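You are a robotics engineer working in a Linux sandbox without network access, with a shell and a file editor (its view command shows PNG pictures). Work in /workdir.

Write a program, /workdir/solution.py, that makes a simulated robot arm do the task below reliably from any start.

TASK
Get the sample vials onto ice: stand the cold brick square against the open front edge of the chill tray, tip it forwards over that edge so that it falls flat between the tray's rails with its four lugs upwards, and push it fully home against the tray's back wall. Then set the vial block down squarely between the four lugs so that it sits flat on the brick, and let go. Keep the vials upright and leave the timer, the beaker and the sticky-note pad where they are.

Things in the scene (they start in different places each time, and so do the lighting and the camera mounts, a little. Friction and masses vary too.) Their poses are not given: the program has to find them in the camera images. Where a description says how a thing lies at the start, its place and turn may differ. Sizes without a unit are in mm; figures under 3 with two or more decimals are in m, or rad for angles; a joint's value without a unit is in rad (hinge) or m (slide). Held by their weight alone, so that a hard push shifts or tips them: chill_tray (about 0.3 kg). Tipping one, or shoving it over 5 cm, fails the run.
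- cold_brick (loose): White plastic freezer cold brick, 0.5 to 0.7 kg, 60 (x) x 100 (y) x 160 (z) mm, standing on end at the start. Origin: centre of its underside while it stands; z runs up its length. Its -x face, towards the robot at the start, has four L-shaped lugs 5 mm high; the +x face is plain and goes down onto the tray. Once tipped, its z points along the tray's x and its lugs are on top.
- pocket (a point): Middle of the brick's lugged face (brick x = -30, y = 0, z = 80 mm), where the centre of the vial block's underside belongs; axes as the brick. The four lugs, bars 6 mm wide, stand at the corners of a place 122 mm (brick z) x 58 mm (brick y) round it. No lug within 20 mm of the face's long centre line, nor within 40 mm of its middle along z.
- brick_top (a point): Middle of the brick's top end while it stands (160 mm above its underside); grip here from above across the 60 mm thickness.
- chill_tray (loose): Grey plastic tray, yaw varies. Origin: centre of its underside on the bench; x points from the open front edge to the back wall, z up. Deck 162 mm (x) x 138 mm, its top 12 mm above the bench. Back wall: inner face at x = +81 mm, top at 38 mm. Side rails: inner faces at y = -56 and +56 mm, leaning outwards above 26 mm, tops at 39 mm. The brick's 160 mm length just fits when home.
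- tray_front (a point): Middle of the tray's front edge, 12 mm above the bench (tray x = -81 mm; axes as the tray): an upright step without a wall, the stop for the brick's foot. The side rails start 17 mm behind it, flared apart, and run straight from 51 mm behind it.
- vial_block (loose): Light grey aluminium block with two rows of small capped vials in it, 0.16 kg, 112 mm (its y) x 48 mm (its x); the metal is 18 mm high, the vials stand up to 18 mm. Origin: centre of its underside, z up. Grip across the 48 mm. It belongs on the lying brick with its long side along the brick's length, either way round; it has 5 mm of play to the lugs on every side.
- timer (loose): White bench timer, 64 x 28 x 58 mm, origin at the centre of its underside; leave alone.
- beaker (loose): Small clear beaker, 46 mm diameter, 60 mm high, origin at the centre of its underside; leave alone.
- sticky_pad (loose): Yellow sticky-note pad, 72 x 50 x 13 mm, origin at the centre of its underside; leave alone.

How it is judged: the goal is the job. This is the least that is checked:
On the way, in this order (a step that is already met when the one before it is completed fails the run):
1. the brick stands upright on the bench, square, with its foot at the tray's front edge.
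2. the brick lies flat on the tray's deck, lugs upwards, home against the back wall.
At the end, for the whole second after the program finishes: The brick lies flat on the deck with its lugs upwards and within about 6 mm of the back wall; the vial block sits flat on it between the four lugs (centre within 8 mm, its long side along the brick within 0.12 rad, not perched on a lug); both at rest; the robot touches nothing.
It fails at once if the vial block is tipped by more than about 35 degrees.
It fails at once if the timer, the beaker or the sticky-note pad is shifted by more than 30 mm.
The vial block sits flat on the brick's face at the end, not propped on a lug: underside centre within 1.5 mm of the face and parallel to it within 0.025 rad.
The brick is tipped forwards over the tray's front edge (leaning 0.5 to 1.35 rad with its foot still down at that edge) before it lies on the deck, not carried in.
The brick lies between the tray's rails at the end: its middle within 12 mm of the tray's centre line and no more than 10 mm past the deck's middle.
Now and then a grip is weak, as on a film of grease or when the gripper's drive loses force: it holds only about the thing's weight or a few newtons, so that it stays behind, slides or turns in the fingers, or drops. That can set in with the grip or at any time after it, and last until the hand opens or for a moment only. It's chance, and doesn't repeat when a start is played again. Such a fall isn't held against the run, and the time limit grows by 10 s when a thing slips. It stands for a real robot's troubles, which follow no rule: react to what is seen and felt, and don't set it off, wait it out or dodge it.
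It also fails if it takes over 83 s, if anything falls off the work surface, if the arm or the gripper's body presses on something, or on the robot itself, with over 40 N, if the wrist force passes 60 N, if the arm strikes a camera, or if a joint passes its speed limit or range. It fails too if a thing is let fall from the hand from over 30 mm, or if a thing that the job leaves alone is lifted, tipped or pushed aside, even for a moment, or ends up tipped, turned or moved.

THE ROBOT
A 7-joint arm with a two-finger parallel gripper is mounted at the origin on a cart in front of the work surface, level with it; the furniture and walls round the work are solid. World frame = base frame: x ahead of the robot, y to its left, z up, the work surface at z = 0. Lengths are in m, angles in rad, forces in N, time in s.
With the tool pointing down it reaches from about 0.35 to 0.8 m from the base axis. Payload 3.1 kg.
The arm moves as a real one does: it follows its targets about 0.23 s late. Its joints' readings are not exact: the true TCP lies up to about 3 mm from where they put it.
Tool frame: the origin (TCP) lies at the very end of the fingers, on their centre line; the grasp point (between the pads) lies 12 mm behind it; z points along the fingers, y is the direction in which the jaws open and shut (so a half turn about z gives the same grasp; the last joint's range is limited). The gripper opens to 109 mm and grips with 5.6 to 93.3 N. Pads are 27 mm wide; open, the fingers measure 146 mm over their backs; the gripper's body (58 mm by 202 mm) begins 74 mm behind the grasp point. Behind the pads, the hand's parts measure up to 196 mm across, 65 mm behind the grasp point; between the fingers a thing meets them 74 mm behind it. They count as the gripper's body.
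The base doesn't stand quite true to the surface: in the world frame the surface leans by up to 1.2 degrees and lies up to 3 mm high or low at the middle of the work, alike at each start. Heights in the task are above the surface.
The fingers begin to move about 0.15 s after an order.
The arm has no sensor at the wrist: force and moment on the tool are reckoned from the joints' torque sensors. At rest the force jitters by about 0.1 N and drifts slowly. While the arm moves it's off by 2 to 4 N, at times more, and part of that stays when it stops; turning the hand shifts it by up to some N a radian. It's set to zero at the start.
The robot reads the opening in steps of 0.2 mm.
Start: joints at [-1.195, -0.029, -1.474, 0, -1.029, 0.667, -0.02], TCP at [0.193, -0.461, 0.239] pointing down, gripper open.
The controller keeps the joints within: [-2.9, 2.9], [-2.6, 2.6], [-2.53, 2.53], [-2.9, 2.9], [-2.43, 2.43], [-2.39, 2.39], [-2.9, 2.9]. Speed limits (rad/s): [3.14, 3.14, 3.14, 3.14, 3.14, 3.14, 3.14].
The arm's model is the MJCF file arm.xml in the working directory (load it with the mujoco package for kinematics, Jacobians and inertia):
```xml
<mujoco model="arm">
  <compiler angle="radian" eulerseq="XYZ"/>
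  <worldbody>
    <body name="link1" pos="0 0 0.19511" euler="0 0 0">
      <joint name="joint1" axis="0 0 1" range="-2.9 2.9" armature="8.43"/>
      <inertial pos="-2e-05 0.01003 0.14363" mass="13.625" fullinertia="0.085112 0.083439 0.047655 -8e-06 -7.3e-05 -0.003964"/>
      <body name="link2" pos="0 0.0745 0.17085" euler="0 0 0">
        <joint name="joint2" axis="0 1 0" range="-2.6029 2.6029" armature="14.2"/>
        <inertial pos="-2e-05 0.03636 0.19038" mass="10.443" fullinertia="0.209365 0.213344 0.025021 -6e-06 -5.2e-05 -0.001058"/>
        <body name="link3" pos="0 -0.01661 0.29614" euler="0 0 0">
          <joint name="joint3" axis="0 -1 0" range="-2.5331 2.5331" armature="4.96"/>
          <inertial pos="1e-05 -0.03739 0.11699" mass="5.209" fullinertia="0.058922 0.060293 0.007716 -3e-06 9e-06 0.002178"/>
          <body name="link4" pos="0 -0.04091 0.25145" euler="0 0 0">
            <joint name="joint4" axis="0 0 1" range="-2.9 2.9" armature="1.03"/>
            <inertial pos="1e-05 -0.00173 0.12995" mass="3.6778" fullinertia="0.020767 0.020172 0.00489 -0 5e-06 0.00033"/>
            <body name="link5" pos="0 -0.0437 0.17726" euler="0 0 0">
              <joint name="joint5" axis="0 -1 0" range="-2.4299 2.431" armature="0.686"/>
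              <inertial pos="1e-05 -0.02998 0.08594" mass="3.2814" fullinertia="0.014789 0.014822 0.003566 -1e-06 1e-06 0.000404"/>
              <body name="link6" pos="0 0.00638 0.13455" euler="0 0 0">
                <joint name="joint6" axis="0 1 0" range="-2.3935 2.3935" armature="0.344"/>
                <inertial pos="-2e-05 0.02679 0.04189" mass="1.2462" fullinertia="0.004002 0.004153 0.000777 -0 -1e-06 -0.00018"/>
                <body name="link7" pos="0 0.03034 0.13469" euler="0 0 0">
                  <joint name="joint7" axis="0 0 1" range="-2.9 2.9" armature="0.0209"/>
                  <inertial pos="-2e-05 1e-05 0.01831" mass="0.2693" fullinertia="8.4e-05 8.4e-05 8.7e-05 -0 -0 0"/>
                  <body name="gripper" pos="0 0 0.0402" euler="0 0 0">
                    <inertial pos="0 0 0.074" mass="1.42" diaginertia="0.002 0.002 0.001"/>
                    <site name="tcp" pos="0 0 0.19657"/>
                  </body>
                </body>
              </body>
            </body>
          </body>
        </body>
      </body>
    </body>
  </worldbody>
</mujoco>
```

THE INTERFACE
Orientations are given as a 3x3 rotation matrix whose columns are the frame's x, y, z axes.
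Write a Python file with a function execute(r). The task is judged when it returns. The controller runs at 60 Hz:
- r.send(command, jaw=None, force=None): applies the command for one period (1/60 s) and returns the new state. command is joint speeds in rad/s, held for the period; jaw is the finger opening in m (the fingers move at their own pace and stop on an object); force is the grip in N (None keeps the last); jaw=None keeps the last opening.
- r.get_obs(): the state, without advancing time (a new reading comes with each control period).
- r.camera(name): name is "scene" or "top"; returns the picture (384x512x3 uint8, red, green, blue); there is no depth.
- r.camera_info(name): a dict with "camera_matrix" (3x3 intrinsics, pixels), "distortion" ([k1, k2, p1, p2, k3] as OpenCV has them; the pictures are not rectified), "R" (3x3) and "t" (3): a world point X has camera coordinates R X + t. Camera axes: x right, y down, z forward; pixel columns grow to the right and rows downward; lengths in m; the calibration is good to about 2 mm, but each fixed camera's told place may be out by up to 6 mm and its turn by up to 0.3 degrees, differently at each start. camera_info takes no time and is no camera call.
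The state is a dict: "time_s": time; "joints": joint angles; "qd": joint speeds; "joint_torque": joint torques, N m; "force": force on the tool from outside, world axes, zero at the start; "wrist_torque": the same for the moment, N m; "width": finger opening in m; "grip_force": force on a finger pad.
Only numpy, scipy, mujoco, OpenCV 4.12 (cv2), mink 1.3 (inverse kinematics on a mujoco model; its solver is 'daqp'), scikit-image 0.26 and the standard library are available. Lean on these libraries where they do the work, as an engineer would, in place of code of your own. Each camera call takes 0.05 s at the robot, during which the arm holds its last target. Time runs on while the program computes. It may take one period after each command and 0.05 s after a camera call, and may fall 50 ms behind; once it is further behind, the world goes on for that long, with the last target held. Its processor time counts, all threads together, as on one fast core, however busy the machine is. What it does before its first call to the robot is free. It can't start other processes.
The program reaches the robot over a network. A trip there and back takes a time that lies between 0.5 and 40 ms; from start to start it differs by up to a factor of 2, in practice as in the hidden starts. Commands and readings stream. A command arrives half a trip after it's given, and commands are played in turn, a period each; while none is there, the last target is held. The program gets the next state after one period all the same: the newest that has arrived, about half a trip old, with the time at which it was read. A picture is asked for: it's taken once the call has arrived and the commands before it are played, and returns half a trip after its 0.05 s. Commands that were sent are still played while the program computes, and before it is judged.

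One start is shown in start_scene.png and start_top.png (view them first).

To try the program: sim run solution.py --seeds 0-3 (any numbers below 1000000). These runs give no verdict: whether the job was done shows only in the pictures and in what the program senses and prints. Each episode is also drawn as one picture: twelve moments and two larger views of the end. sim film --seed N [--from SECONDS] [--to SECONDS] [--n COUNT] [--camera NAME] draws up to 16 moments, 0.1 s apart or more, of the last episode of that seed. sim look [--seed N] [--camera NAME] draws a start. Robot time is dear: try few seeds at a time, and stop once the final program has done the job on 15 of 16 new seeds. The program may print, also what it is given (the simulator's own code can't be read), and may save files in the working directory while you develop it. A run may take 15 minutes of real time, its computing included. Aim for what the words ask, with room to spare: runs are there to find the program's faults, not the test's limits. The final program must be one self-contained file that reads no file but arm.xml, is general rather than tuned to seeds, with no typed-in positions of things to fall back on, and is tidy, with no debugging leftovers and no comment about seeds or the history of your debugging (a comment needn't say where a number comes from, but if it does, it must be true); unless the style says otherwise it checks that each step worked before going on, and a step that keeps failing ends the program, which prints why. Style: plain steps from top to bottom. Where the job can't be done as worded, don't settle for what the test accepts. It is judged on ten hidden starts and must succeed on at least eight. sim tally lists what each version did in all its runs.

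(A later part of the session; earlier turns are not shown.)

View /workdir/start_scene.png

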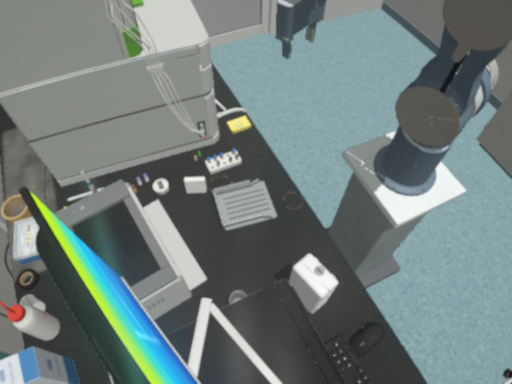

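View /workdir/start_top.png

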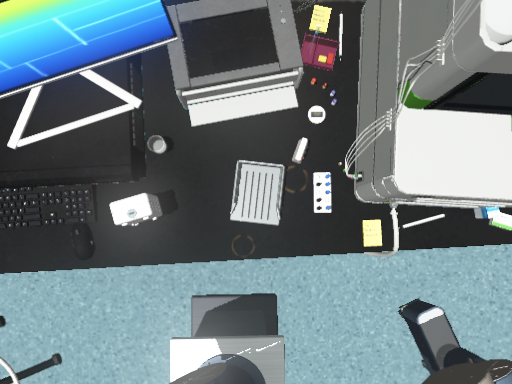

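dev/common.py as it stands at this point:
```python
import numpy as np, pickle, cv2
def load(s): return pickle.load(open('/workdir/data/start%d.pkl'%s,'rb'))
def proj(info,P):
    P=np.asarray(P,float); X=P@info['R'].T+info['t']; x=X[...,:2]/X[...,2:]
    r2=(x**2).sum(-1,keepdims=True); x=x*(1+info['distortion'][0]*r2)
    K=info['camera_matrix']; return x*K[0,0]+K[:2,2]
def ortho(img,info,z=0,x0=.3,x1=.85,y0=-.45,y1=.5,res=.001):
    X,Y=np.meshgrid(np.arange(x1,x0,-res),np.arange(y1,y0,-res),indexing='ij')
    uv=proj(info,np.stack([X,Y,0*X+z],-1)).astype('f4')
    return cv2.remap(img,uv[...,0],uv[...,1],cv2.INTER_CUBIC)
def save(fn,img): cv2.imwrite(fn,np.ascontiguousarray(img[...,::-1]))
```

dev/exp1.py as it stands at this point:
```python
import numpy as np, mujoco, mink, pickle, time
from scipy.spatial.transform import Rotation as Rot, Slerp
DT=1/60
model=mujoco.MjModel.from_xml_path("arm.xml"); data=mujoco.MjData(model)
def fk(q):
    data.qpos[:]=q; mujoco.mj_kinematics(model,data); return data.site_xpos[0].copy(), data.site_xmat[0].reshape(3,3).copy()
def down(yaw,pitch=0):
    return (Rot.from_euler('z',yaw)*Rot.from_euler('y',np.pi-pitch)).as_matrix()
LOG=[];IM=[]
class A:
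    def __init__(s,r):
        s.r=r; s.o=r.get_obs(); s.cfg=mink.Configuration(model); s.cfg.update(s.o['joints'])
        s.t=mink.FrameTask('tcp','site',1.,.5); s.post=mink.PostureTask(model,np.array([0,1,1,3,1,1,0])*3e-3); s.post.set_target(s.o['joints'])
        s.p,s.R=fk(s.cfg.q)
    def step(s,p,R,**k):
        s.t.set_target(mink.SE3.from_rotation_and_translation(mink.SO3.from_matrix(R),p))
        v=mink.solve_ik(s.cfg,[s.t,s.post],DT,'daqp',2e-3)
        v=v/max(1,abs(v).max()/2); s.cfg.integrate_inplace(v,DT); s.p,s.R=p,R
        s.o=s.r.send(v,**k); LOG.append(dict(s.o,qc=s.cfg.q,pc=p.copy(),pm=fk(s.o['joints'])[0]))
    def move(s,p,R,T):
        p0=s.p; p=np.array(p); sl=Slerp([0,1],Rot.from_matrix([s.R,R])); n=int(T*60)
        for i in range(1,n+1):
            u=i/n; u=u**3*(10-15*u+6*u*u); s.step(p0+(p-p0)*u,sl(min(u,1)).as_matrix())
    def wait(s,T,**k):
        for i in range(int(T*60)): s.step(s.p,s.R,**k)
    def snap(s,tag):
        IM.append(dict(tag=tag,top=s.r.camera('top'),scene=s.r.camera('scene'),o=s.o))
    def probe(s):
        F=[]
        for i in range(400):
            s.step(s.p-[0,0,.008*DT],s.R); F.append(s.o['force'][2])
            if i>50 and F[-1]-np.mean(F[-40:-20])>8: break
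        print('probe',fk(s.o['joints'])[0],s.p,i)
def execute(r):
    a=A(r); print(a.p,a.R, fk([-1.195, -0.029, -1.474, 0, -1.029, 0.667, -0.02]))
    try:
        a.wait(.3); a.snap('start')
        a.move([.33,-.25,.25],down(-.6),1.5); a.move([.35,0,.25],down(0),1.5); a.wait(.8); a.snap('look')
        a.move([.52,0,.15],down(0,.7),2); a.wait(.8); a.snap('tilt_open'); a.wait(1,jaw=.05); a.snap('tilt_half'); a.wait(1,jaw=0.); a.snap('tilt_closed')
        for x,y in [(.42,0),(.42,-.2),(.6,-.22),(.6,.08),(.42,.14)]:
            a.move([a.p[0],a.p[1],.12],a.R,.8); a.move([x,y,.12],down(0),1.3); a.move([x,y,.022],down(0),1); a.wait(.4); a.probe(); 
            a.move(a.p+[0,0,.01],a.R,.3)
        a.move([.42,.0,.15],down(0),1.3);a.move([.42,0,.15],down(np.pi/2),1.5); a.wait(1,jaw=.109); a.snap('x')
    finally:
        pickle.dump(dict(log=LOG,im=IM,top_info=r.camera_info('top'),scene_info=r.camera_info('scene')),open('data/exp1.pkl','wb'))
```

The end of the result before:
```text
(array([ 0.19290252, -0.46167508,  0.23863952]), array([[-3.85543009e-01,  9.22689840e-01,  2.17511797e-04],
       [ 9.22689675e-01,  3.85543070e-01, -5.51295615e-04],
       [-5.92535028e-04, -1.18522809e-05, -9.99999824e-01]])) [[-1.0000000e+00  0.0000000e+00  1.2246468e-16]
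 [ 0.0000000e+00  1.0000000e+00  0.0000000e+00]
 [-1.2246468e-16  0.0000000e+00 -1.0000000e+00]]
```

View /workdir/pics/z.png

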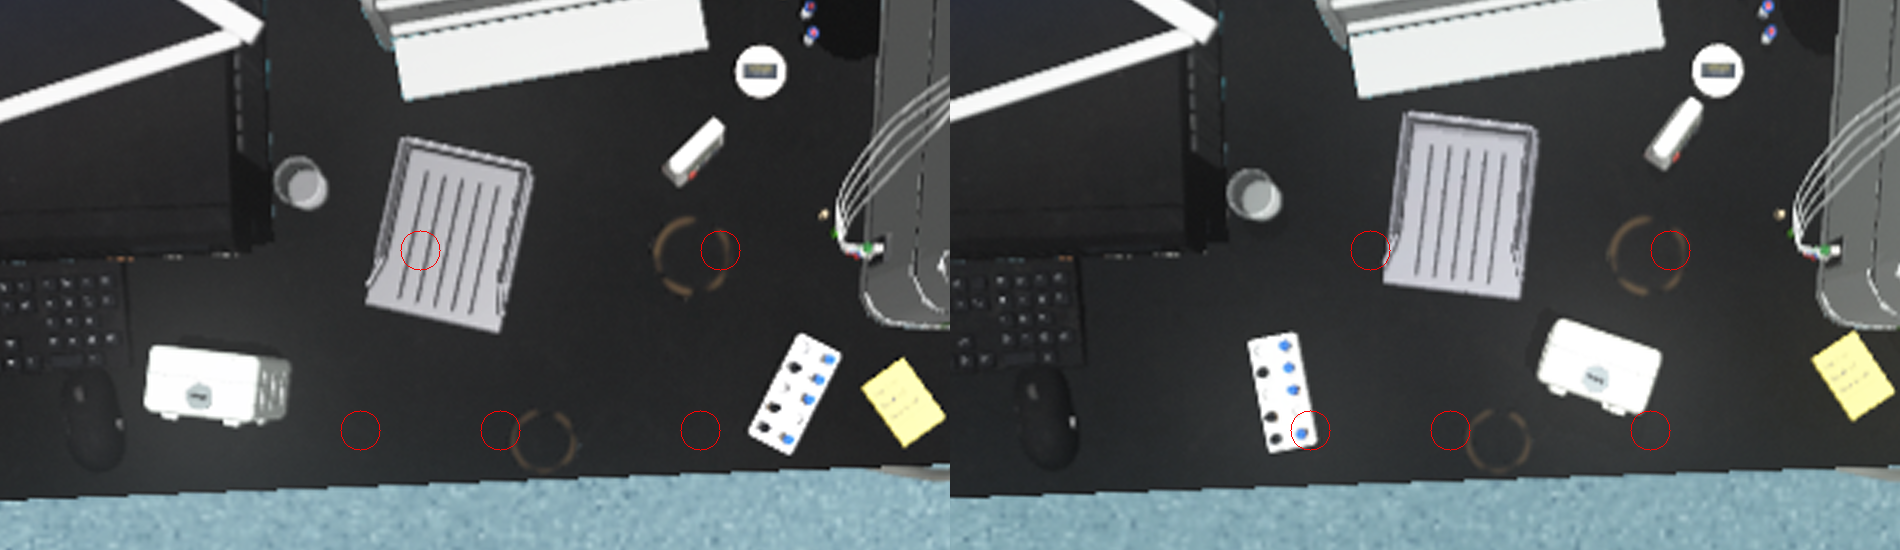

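```bash
cd /workdir; sed -i 's/\[(.42,0),(.42,-.2),(.6,-.22),(.6,.08),(.42,.14)\]/[(.43,.08),(.43,-.06),(.43,-.21),(.57,-.21),(.67,-.09)]/; s/a.move(\[.52,0,.15\],down(0,.7),2)/a.move([.62,0.04,.11],down(0,.7),2)/; s/a.move(\[.35,0,.25\],down(0),1.5)/a.move([.33,0,.25],down(0),1.5)/' dev/exp1.py; time sim run dev/exp1.py --seeds 19; ls pics
```

```text
seed 19: ran (53.49 s, 0.27 s of it while the program computed)
  peaks (forces smoothed over 0.04 s; joint_speed as a share of its limit): {'wrist_N': 16.25, 'joint_speed': 0.59}
  printed:
    [ 0.19074794 -0.45449323  0.22867815] [[-0.38559052  0.92264597 -0.00666052]
     [ 0.92242038  0.38564406  0.0204768 ]
     [ 0.02146143  0.00175186 -0.99976814]] (array([ 0.19290252, -0.46167508,  0.23863952]), array([[-3.85543009e-01,  9.22689840e-01,  2.17511797e-04],
           [ 9.22689675e-01,  3.85543070e-01, -5.51295615e-04],
           [-5.92535028e-04, -1.18522809e-05, -9.99999824e-01]]))
    probe [ 4.41730569e-01  8.13333991e-02 -6.32146702e-05] [ 0.43        0.08       -0.01093333] 246
    probe [ 0.4415046  -0.06246915  0.00156774] [ 0.43       -0.06       -0.00933333] 234
    probe [ 0.44010554 -0.2159428   0.00333648] [ 0.43  -0.21  -0.008] 224
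    probe [ 0.58029899 -0.21462768  0.00436815] [ 0.57   -0.21   -0.0088] 230
    probe [ 0.68070299 -0.09210305  0.00375331] [ 0.67       -0.09       -0.00986667] 238
seed 19 drawn, picture: /workdir/pics/film_23_19.png
1 run
all_scene.png
all_top.png
film_23_19.png
look_1.png
look_2.png
z.png
z2.png

real	0m57.843s
user	0m0.031s
sys	0m0.012s
```

```bash
cd /workdir/dev; python -c "import matplotlib; print(matplotlib.__version__)"; python - <<'E'
from common import *
d=pickle.load(open('../data/exp1.pkl','rb')); L=d['log']
g=lambda k:np.array([l[k] for l in L])
t=g('time_s'); np.set_printoptions(precision=4,suppress=True,linewidth=200)
for i in range(0,len(L),30): print('%.2f'%t[i],(g('pm')[i]-g('pc')[i])*1000,((g('joints')-g('qc'))[i]*1000).round(1),g('force')[i].round(1),g('width')[i].round(4))
im=d['im']
save('../pics/z.png',np.vstack([np.hstack([i[c] for i in im[1:5]]) for c in ('top','scene')]))
save('../pics/z2.png',np.hstack([cv2.resize(i['top'][90:240,170:270],None,fx=6,fy=6,interpolation=cv2.INTER_CUBIC) for i in im[2:5]]))
E
```

View /workdir/pics/z.png

View /workdir/pics/z2.png

View /workdir/pics/film_23_19.png

```text
0.02 [ 0.035  -0.0549  0.0777] [ 0.  -0.1  0.1  0.   0.  -0.   0. ] [0.1 0.2 0.1] 0.1094
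0.62 [-3.3642 -4.7956 -0.6202] [-9.9 10.   7.9 -0.   4.6  3.1  3.8] [ 0.4  1.4 -0.6] 0.1094
1.12 [-29.7498 -54.4006   4.4506] [-115.1   71.    67.4   -1.3   39.2   20.3   20.5] [-0.1 -0.2 -1.3] 0.1094
1.62 [-18.5269 -40.6211   6.8512] [-101.1   14.3   23.3    0.6   14.8    4.2   -1.1] [-0.2  1.6 -1.4] 0.1094
2.12 [  3.4885 -11.9742   9.1571] [-15.8   2.7  19.2  -1.4   7.7   2.7   2.4] [-0.8  0.6 -2. ] 0.1094
2.62 [  5.6745 -63.2189   9.4234] [-139.9   74.    67.6   -1.9   45.9   17.4    3. ] [-0.1  0.2 -1. ] 0.1094
3.12 [  7.9282 -45.5464  10.1147] [-129.     7.    23.4   -1.4   13.3    4.3  -24.5] [ 0.   1.5 -2. ] 0.1094
3.62 [ 6.5141 -2.9485  9.4174] [ -6.  -10.4  11.8  -1.5   2.7   0.6  -1.6] [ 1.1  1.6 -0.7] 0.1094
4.12 [ 6.1187 -1.1327  8.295 ] [-0.6 -7.7 11.4 -1.6  2.6  0.4 -0. ] [-0.2  1.8 -1.1] 0.1094
4.72 [-8.3688 -3.1359 15.7261] [ -5.9  -3.7  33.1  -2.7 -19.2  31.5  -5.9] [-0.6  0.6 -0.5] 0.1094
5.22 [-45.6768  -7.5197  34.5412] [-23.2 -12.1  92.9   6.1 -86.7 124.7 -23.4] [-1.6  0.4 -0.7] 0.1094
5.72 [-42.6178  -7.0522  34.9181] [ -24.6  -77.5   71.7   32.5 -123.3  128.1  -44.9] [ 0.8  1.2 -1.3] 0.1094
6.22 [-5.1695 -1.2892 15.0033] [ -6.9 -33.4  17.8  22.4 -35.1  29.5 -25.8] [-0.7  0.7 -2.6] 0.1094
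6.72 [ 8.9143  0.602  14.5111] [-0.2 -8.4 12.7 -0.7  0.2 -0.1 -0.5] [-0.5  1.5 -1.3] 0.1094
7.33 [ 9.2454  0.7796 14.072 ] [ 0.1 -7.1 12.1 -1.3  1.5 -1.5  0.1] [-0.4  1.1 -1.1] 0.1094
7.83 [ 8.8555  0.7273 13.4555] [ 0.1 -6.4 12.2 -1.4  1.4 -0.9  0.2] [-1.   0.1 -1.3] 0.0501
8.43 [ 9.0033  0.7711 13.904 ] [ 0.2 -7.2 12.  -1.5  1.7 -0.5  0.1] [-1.5  0.7 -1.9] 0.0499
8.93 [ 9.0113  0.8048 13.9294] [ 0.3 -7.2 12.1 -1.5  1.6 -0.6  0.1] [-1.3  0.9 -2.2] 0.0004
9.53 [ 9.0135  0.8416 13.6967] [ 0.4 -6.9 11.8 -1.7  2.2 -0.6  0.2] [-1.3  0.9 -2. ] 0.0004
10.03 [8.6768 0.6789 9.4469] [ 0.5 -0.3  7.3 -4.2  8.2 -5.3  3.3] [ 0.9  0.9 -1.4] 0.0004
10.53 [23.8463 -3.3339 12.7592] [ -6.6   0.4 -16.9 -18.4  41.8 -52.3  11.6] [ 0.4  1.7 -1.8] 0.0004
11.03 [ 68.9019 -12.1018  13.0175] [ -17.   -77.6 -104.7  -34.5   89.1 -172.8    2.7] [ 0.4  0.8 -1.2] 0.0004
11.53 [23.0814 -1.4755  9.8883] [ -3.1 -26.2  -7.2  -7.8  16.8 -31.6  -1.7] [-0.2  0.9 -1.8] 0.0004
12.03 [10.7876  0.9493 43.1654] [ -0.1 -46.9  50.6  -1.6 -31.2  42.1  -0.1] [0.1 0.9 0.3] 0.0004
12.53 [ 9.9401  1.0097 17.5105] [ -0.1 -20.7  19.3  -1.2  -9.1  12.5  -0. ] [-0.4 -0.1 -1.9] 0.0004
13.03 [11.5774  1.3085 10.3416] [  0.1 -10.   12.7  -1.3   1.7   1.9  -0. ] [-0.8  1.9 -0.8] 0.0004
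13.53 [11.2012  1.2413 10.5357] [  0.1 -10.5  12.9  -1.3   0.7   2.6  -0. ] [-0.5  1.5 -0.9] 0.0004
14.03 [11.2701  1.249  10.5238] [  0.1 -10.6  12.9  -1.3   0.5   2.5  -0. ] [-1.4  1.3 -0.6] 0.0004
14.53 [11.3439  1.2636 10.5008] [  0.  -10.6  12.8  -1.3   0.5   2.4  -0. ] [-0.2  0.8 -0.4] 0.0004
15.03 [11.4222  1.263  10.4679] [  0.  -10.6  12.8  -1.3   0.4   2.3  -0. ] [-0.5  1.3 -1.7] 0.0004
15.53 [11.4968  1.283  10.4485] [  0.1 -10.7  12.8  -1.3   0.3   2.3  -0. ] [ 0.3  0.7 -1.3] 0.0004
16.02 [11.5698  1.2989 10.4136] [  0.1 -10.7  12.8  -1.3   0.2   2.2  -0. ] [-0.4  1.3 -2.5] 0.0004
16.52 [11.6582  1.3128 10.3935] [  0.1 -10.7  12.7  -1.4   0.2   2.2  -0. ] [-0.6  1.8 -0.9] 0.0004
17.02 [11.7306  1.3334 10.8701] [  0.1 -11.3  13.4  -1.4  -0.3   3.3   0.2] [-1.7  0.8  8.9] 0.0004
17.52 [11.6198  1.3033 -5.7795] [  0.   17.2   1.9  -1.3  21.3 -16.    0.1] [-0.5  0.8 -2.1] 0.0004
18.02 [ 12.8478   1.4922 -26.9044] [  0.1  32.3 -31.8  -1.3  42.7 -48.2   0.1] [-0.2  0.8 -0.1] 0.0004
18.52 [ 8.3234 20.3033  7.2219] [44.3  3.6 17.1 -0.9  7.4  1.7 42.1] [-1.  2. -2.] 0.0004
19.02 [ 9.3081 38.4792  9.4008] [ 90.7 -10.3   9.9  -1.2   1.2   1.3  91.9] [ 0.7  1.1 -1.3] 0.0004
19.52 [8.8406 1.7508 9.9661] [  8.6 -10.2  11.2  -1.4   0.4   0.2  10.1] [-0.8  0.  -1.6] 0.0004
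20.02 [10.0838 -1.934  45.2827] [  0.8 -52.   51.9  -1.3 -37.1  45.    0.1] [-0.2  1.1 -1.3] 0.0004
20.52 [10.2866 -2.2662 13.3221] [ -0.  -14.1  16.2  -1.2  -4.2   6.4  -0. ] [ 0.3  1.8 -2.6] 0.0004
21.02 [11.3571 -2.4454 10.5383] [  0.  -10.2  13.2  -1.3   0.6   1.6  -0. ] [-0.3  1.3 -0.9] 0.0004
21.52 [11.024  -2.3871 10.4954] [  0.  -10.3  13.1  -1.3   0.1   2.   -0. ] [-0.1  0.5 -1.2] 0.0004
22.02 [11.0902 -2.4031 10.4737] [  0.  -10.4  13.1  -1.3   0.    2.   -0. ] [ 0.6 -0.2 -1.8] 0.0004
22.52 [11.1728 -2.4166 10.4527] [  0.  -10.5  13.1  -1.3  -0.    2.   -0. ] [-0.5  0.4 -1.8] 0.0004
23.02 [11.245  -2.4253 10.4256] [  0.  -10.5  13.   -1.3  -0.    2.   -0. ] [-0.3  1.2 -1.2] 0.0004
23.52 [11.3293 -2.4429 10.4071] [  0.  -10.6  13.   -1.3  -0.1   2.   -0. ] [ 0.2  1.3 -1.1] 0.0004
24.02 [11.4118 -2.4548 10.3852] [  0.  -10.6  12.9  -1.3  -0.1   2.   -0. ] [-0.1  0.7 -1.3] 0.0004
24.52 [11.4819 -2.4728 10.354 ] [  0.  -10.7  12.9  -1.3  -0.1   1.9  -0. ] [ 0.2  0.7 -1.5] 0.0004
25.02 [11.5185 -2.4786  1.0158] [ 0.   6.5  7.4 -1.3 12.7 -7.7  0.1] [-0.6  1.6  3.2] 0.0004
25.52 [  9.7099  -2.1535 -44.2169] [ -0.   66.  -39.8  -1.2  62.6 -61.5  -0. ] [-0.9  1.2 -1.8] 0.0004
26.02 [9.5707 1.1954 4.2457] [ 7.6 -4.   4.1 -1.2  7.  -7.2  7.3] [ 0.2  0.7 -0.9] 0.0004
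26.52 [ 8.5567 39.9186  9.1215] [ 91.  -41.8 -18.1  -0.9 -14.1 -10.9  90.5] [-0.   2.  -0.7] 0.0004
27.02 [ 7.282  14.3993  8.6457] [ 35.2 -29.6 -10.1  -1.5  -8.8  -8.5  38.8] [ 0.2 -0.4 -0.6] 0.0004
27.52 [ 9.5608 -4.5834 33.4752] [  1.9 -31.7  39.6  -1.3 -17.6  29.1   0.8] [ 0.2  1.6 -0.2] 0.0004
28.02 [ 8.3984 -4.914  29.8489] [  0.1 -36.6  28.9  -1.2 -21.7  25.6   0. ] [-1.3  1.3 -1.9] 0.0004
28.52 [10.2748 -5.9376 10.4079] [ 0.  -9.1 12.8 -1.3  1.9  0.8 -0. ] [ 0.   0.2 -1.3] 0.0004
29.02 [ 9.7155 -5.6456 10.9034] [  0.  -10.2  13.   -1.3   0.4   2.   -0. ] [-0.4 -0.1 -1.7] 0.0004
29.52 [ 9.7551 -5.6643 10.8903] [  0.  -10.2  13.   -1.3   0.3   2.   -0. ] [ 0.9  1.4 -1.5] 0.0004
30.02 [ 9.798  -5.777  10.8781] [  0.  -10.3  12.9  -1.5   0.3   2.   -0. ] [ 0.4  0.3 -1.4] 0.0004
30.52 [ 9.85   -5.8274 10.848 ] [  0.  -10.3  12.9  -1.5   0.3   2.   -0. ] [ 0.2  0.3 -1.4] 0.0004
31.02 [ 9.9231 -5.8607 10.8338] [  0.  -10.4  12.8  -1.5   0.2   2.   -0. ] [-0.7 -0.4 -1.5] 0.0004
31.52 [ 9.9749 -5.8848 10.7952] [  0.  -10.4  12.8  -1.5   0.2   2.    0. ] [ 0.1  1.1 -1.7] 0.0004
32.02 [10.0585 -5.9264 10.7843] [  0.  -10.5  12.7  -1.5   0.2   1.9  -0. ] [ 0.9  1.8 -0.9] 0.0004
32.52 [10.0961 -5.9531  2.0645] [ 0.   5.2  9.  -1.6 11.2 -5.7  0.3] [-3.3  2.6 12.5] 0.0004
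33.02 [  7.8105  -4.7316 -40.2415] [ -0.   61.1 -29.5  -1.4  53.3 -53.9  -0. ] [-0.6  1.  -3.2] 0.0004
33.52 [ 8.0546 -5.5725  3.2409] [ -1.2  -4.5   0.9  -1.5   8.2 -11.   -1.2] [ 0.7  0.8 -0.6] 0.0004
34.02 [-29.9623  -4.6339   9.5002] [ -30.8 -106.1  -87.5   -1.2  -39.3  -40.4  -30.3] [-0.6  0.6 -1.8] 0.0004
34.52 [-15.4783  -3.5465   7.7672] [-14.2 -64.1 -56.7  -1.  -22.4 -31.8 -15.2] [ 0.3  0.3 -1. ] 0.0004
35.02 [ 7.4804 -3.887  29.0789] [ -0.6 -25.2  28.5  -1.1  -9.8  22.5  -0.4] [-1.1  0.9  0. ] 0.0004
35.52 [ 8.4726 -3.8513 35.7163] [ -0.1 -37.4  29.2  -1.1 -18.9  29.4  -0. ] [ 0.4  1.  -1.9] 0.0004
36.02 [10.6556 -4.6316 12.2274] [ 0.1 -9.5 12.8 -1.1  2.5  1.5  0. ] [ 0.2  1.3 -1.5] 0.0004
36.52 [ 9.8281 -4.3165 12.1808] [ 0.1 -9.9 12.5 -1.1  1.3  2.3  0. ] [-0.8  1.  -1.5] 0.0004
37.02 [ 9.9708 -4.3703 12.2213] [ 0.1 -9.9 12.5 -1.2  1.3  2.2  0. ] [-0.8 -0.3 -0.9] 0.0004
37.52 [ 9.9877 -4.5064 12.2039] [ 0.  -9.9 12.5 -1.4  1.3  2.2 -0. ] [-0.1  0.6 -0.8] 0.0004
38.02 [10.0547 -4.5177 12.1773] [ 0.1 -9.9 12.5 -1.4  1.2  2.1 -0. ] [ 0.7  0.5 -1.5] 0.0004
38.52 [10.124  -4.5493 12.1607] [  0.1 -10.   12.5  -1.4   1.1   2.1  -0. ] [ 0.1  1.9 -0.7] 0.0004
39.02 [10.1886 -4.5786 12.144 ] [  0.1 -10.   12.4  -1.4   1.1   2.   -0. ] [-1.1  0.2 -0.5] 0.0004
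39.52 [10.2448 -4.5991 12.1238] [  0.1 -10.   12.4  -1.4   1.1   2.    0. ] [-0.  -0.3 -1. ] 0.0004
40.02 [10.3143 -4.6272 11.8061] [ 0.1 -8.9 13.1 -1.5  1.9  3.1  0.5] [-2.7  1.7 11.5] 0.0004
40.52 [  9.188   -4.1846 -17.3274] [  0.   28.6  -3.6  -1.3  25.4 -26.2   0.1] [-0.1  0.7 -1.4] 0.0004
41.02 [11.659  -5.1823 -9.1386] [  0.1  10.6  -8.7  -1.5  19.6 -28.5   0.1] [ 0.2  0.7 -0.7] 0.0004
41.52 [-11.332  -26.7224  10.8784] [-45.3 -40.  -25.3  -1.7 -11.9 -17.9 -43.7] [-0.8 -0.  -0.8] 0.0004
42.02 [-16.1132 -31.6807  10.3693] [-50.6 -62.8 -56.3  -1.3 -21.4 -35.2 -53. ] [-1.1  0.5 -1.3] 0.0004
42.52 [ 6.8163 -3.9632 15.7671] [ -3.4 -14.2  12.   -1.3  -2.2   2.8  -3.2] [ 0.3  0.8 -0.5] 0.0004
43.02 [ 8.8043 -2.1711 46.3827] [ -0.3 -41.8  38.9  -1.4 -21.5  39.4  -0. ] [ 0.9  1.2 -1. ] 0.0004
43.52 [10.3642 -2.146  14.076 ] [  0.  -10.4  13.7  -1.4   1.    3.3   0. ] [-0.1  1.7 -0.9] 0.0004
44.02 [10.369  -2.1367 13.136 ] [ 0.1 -9.7 12.7 -1.4  1.5  1.9  0. ] [-0.6  0.6 -1. ] 0.0004
44.52 [10.2402 -2.1236 12.9688] [ 0.  -9.6 12.5 -1.4  1.4  2.  -0. ] [ 0.3  0.7 -0.8] 0.0004
45.02 [10.2957 -2.1183 12.9558] [ 0.1 -9.7 12.5 -1.4  1.3  2.   0. ] [0.1 0.7 0.5] 0.0004
45.52 [10.3755 -2.1348 12.9552] [ 0.  -9.7 12.5 -1.4  1.3  2.  -0. ] [ 0.1  0.8 -1. ] 0.0004
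46.02 [10.4325 -2.1473 12.9273] [ 0.1 -9.7 12.4 -1.4  1.3  1.9 -0. ] [ 0.   0.2 -0.9] 0.0004
46.52 [10.5106 -2.1655 12.9302] [ 0.  -9.8 12.4 -1.4  1.2  1.9  0. ] [ 0.6  1.3 -1.6] 0.0004
47.02 [10.5769 -2.0668 12.9088] [ 0.1 -9.8 12.4 -1.2  1.2  1.9  0. ] [-0.6  0.8 -1.8] 0.0004
47.52 [10.6592 -2.0859 12.8987] [ 0.  -9.8 12.3 -1.2  1.2  1.8  0. ] [-0.9  0.7 -1.2] 0.0004
48.02 [10.6985 -2.0955  3.6724] [ 0.   2.1  8.8 -1.2  8.9 -6.   0.1] [-1.7  1.3  2.7] 0.0004
48.52 [ 59.5087 -20.208  -20.5177] [-18.4 176.5 173.7  -1.2  78.7  56.9 -17.5] [ 0.5  0.5 -2. ] 0.0004
49.02 [ 73.1063 -22.4609 -19.7967] [-36.8 203.2 142.1  -1.2 112.9  24.5 -37. ] [ 0.4  0.4 -1.4] 0.0004
49.52 [14.1177 -1.745  11.3276] [-2.1 -3.8 18.5 -1.1  8.6  0.3 25.8] [-0.6  1.2 -1.9] 0.0004
50.02 [ 9.0023 -0.787   8.78  ] [ -0.7  -5.8  12.6  -0.8   1.5  -2.  360.1] [-0.9  0.3 -0.8] 0.0004
50.52 [ 8.5854 -0.6878  8.6844] [ -0.1  -6.   12.4  -1.    0.   -3.  295.3] [-0.3  0.8 -1.5] 0.0004
51.02 [ 8.5364 -0.69    8.7459] [ 0.2 -6.2 12.3 -1.1  0.5 -2.2 16.4] [ 0.7  0.2 -1.5] 0.0048
51.52 [ 8.5859 -0.6906  9.1254] [ 0.2 -7.2 12.1 -1.2  1.6 -0.7  0.2] [ 0.2  0.3 -1.5] 0.1022
Traceback (most recent call last):
  File "<string>", line 1, in <module>
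    import matplotlib; print(matplotlib.__version__)
    ^^^^^^^^^^^^^^^^^
ModuleNotFoundError: No module named 'matplotlib'
```

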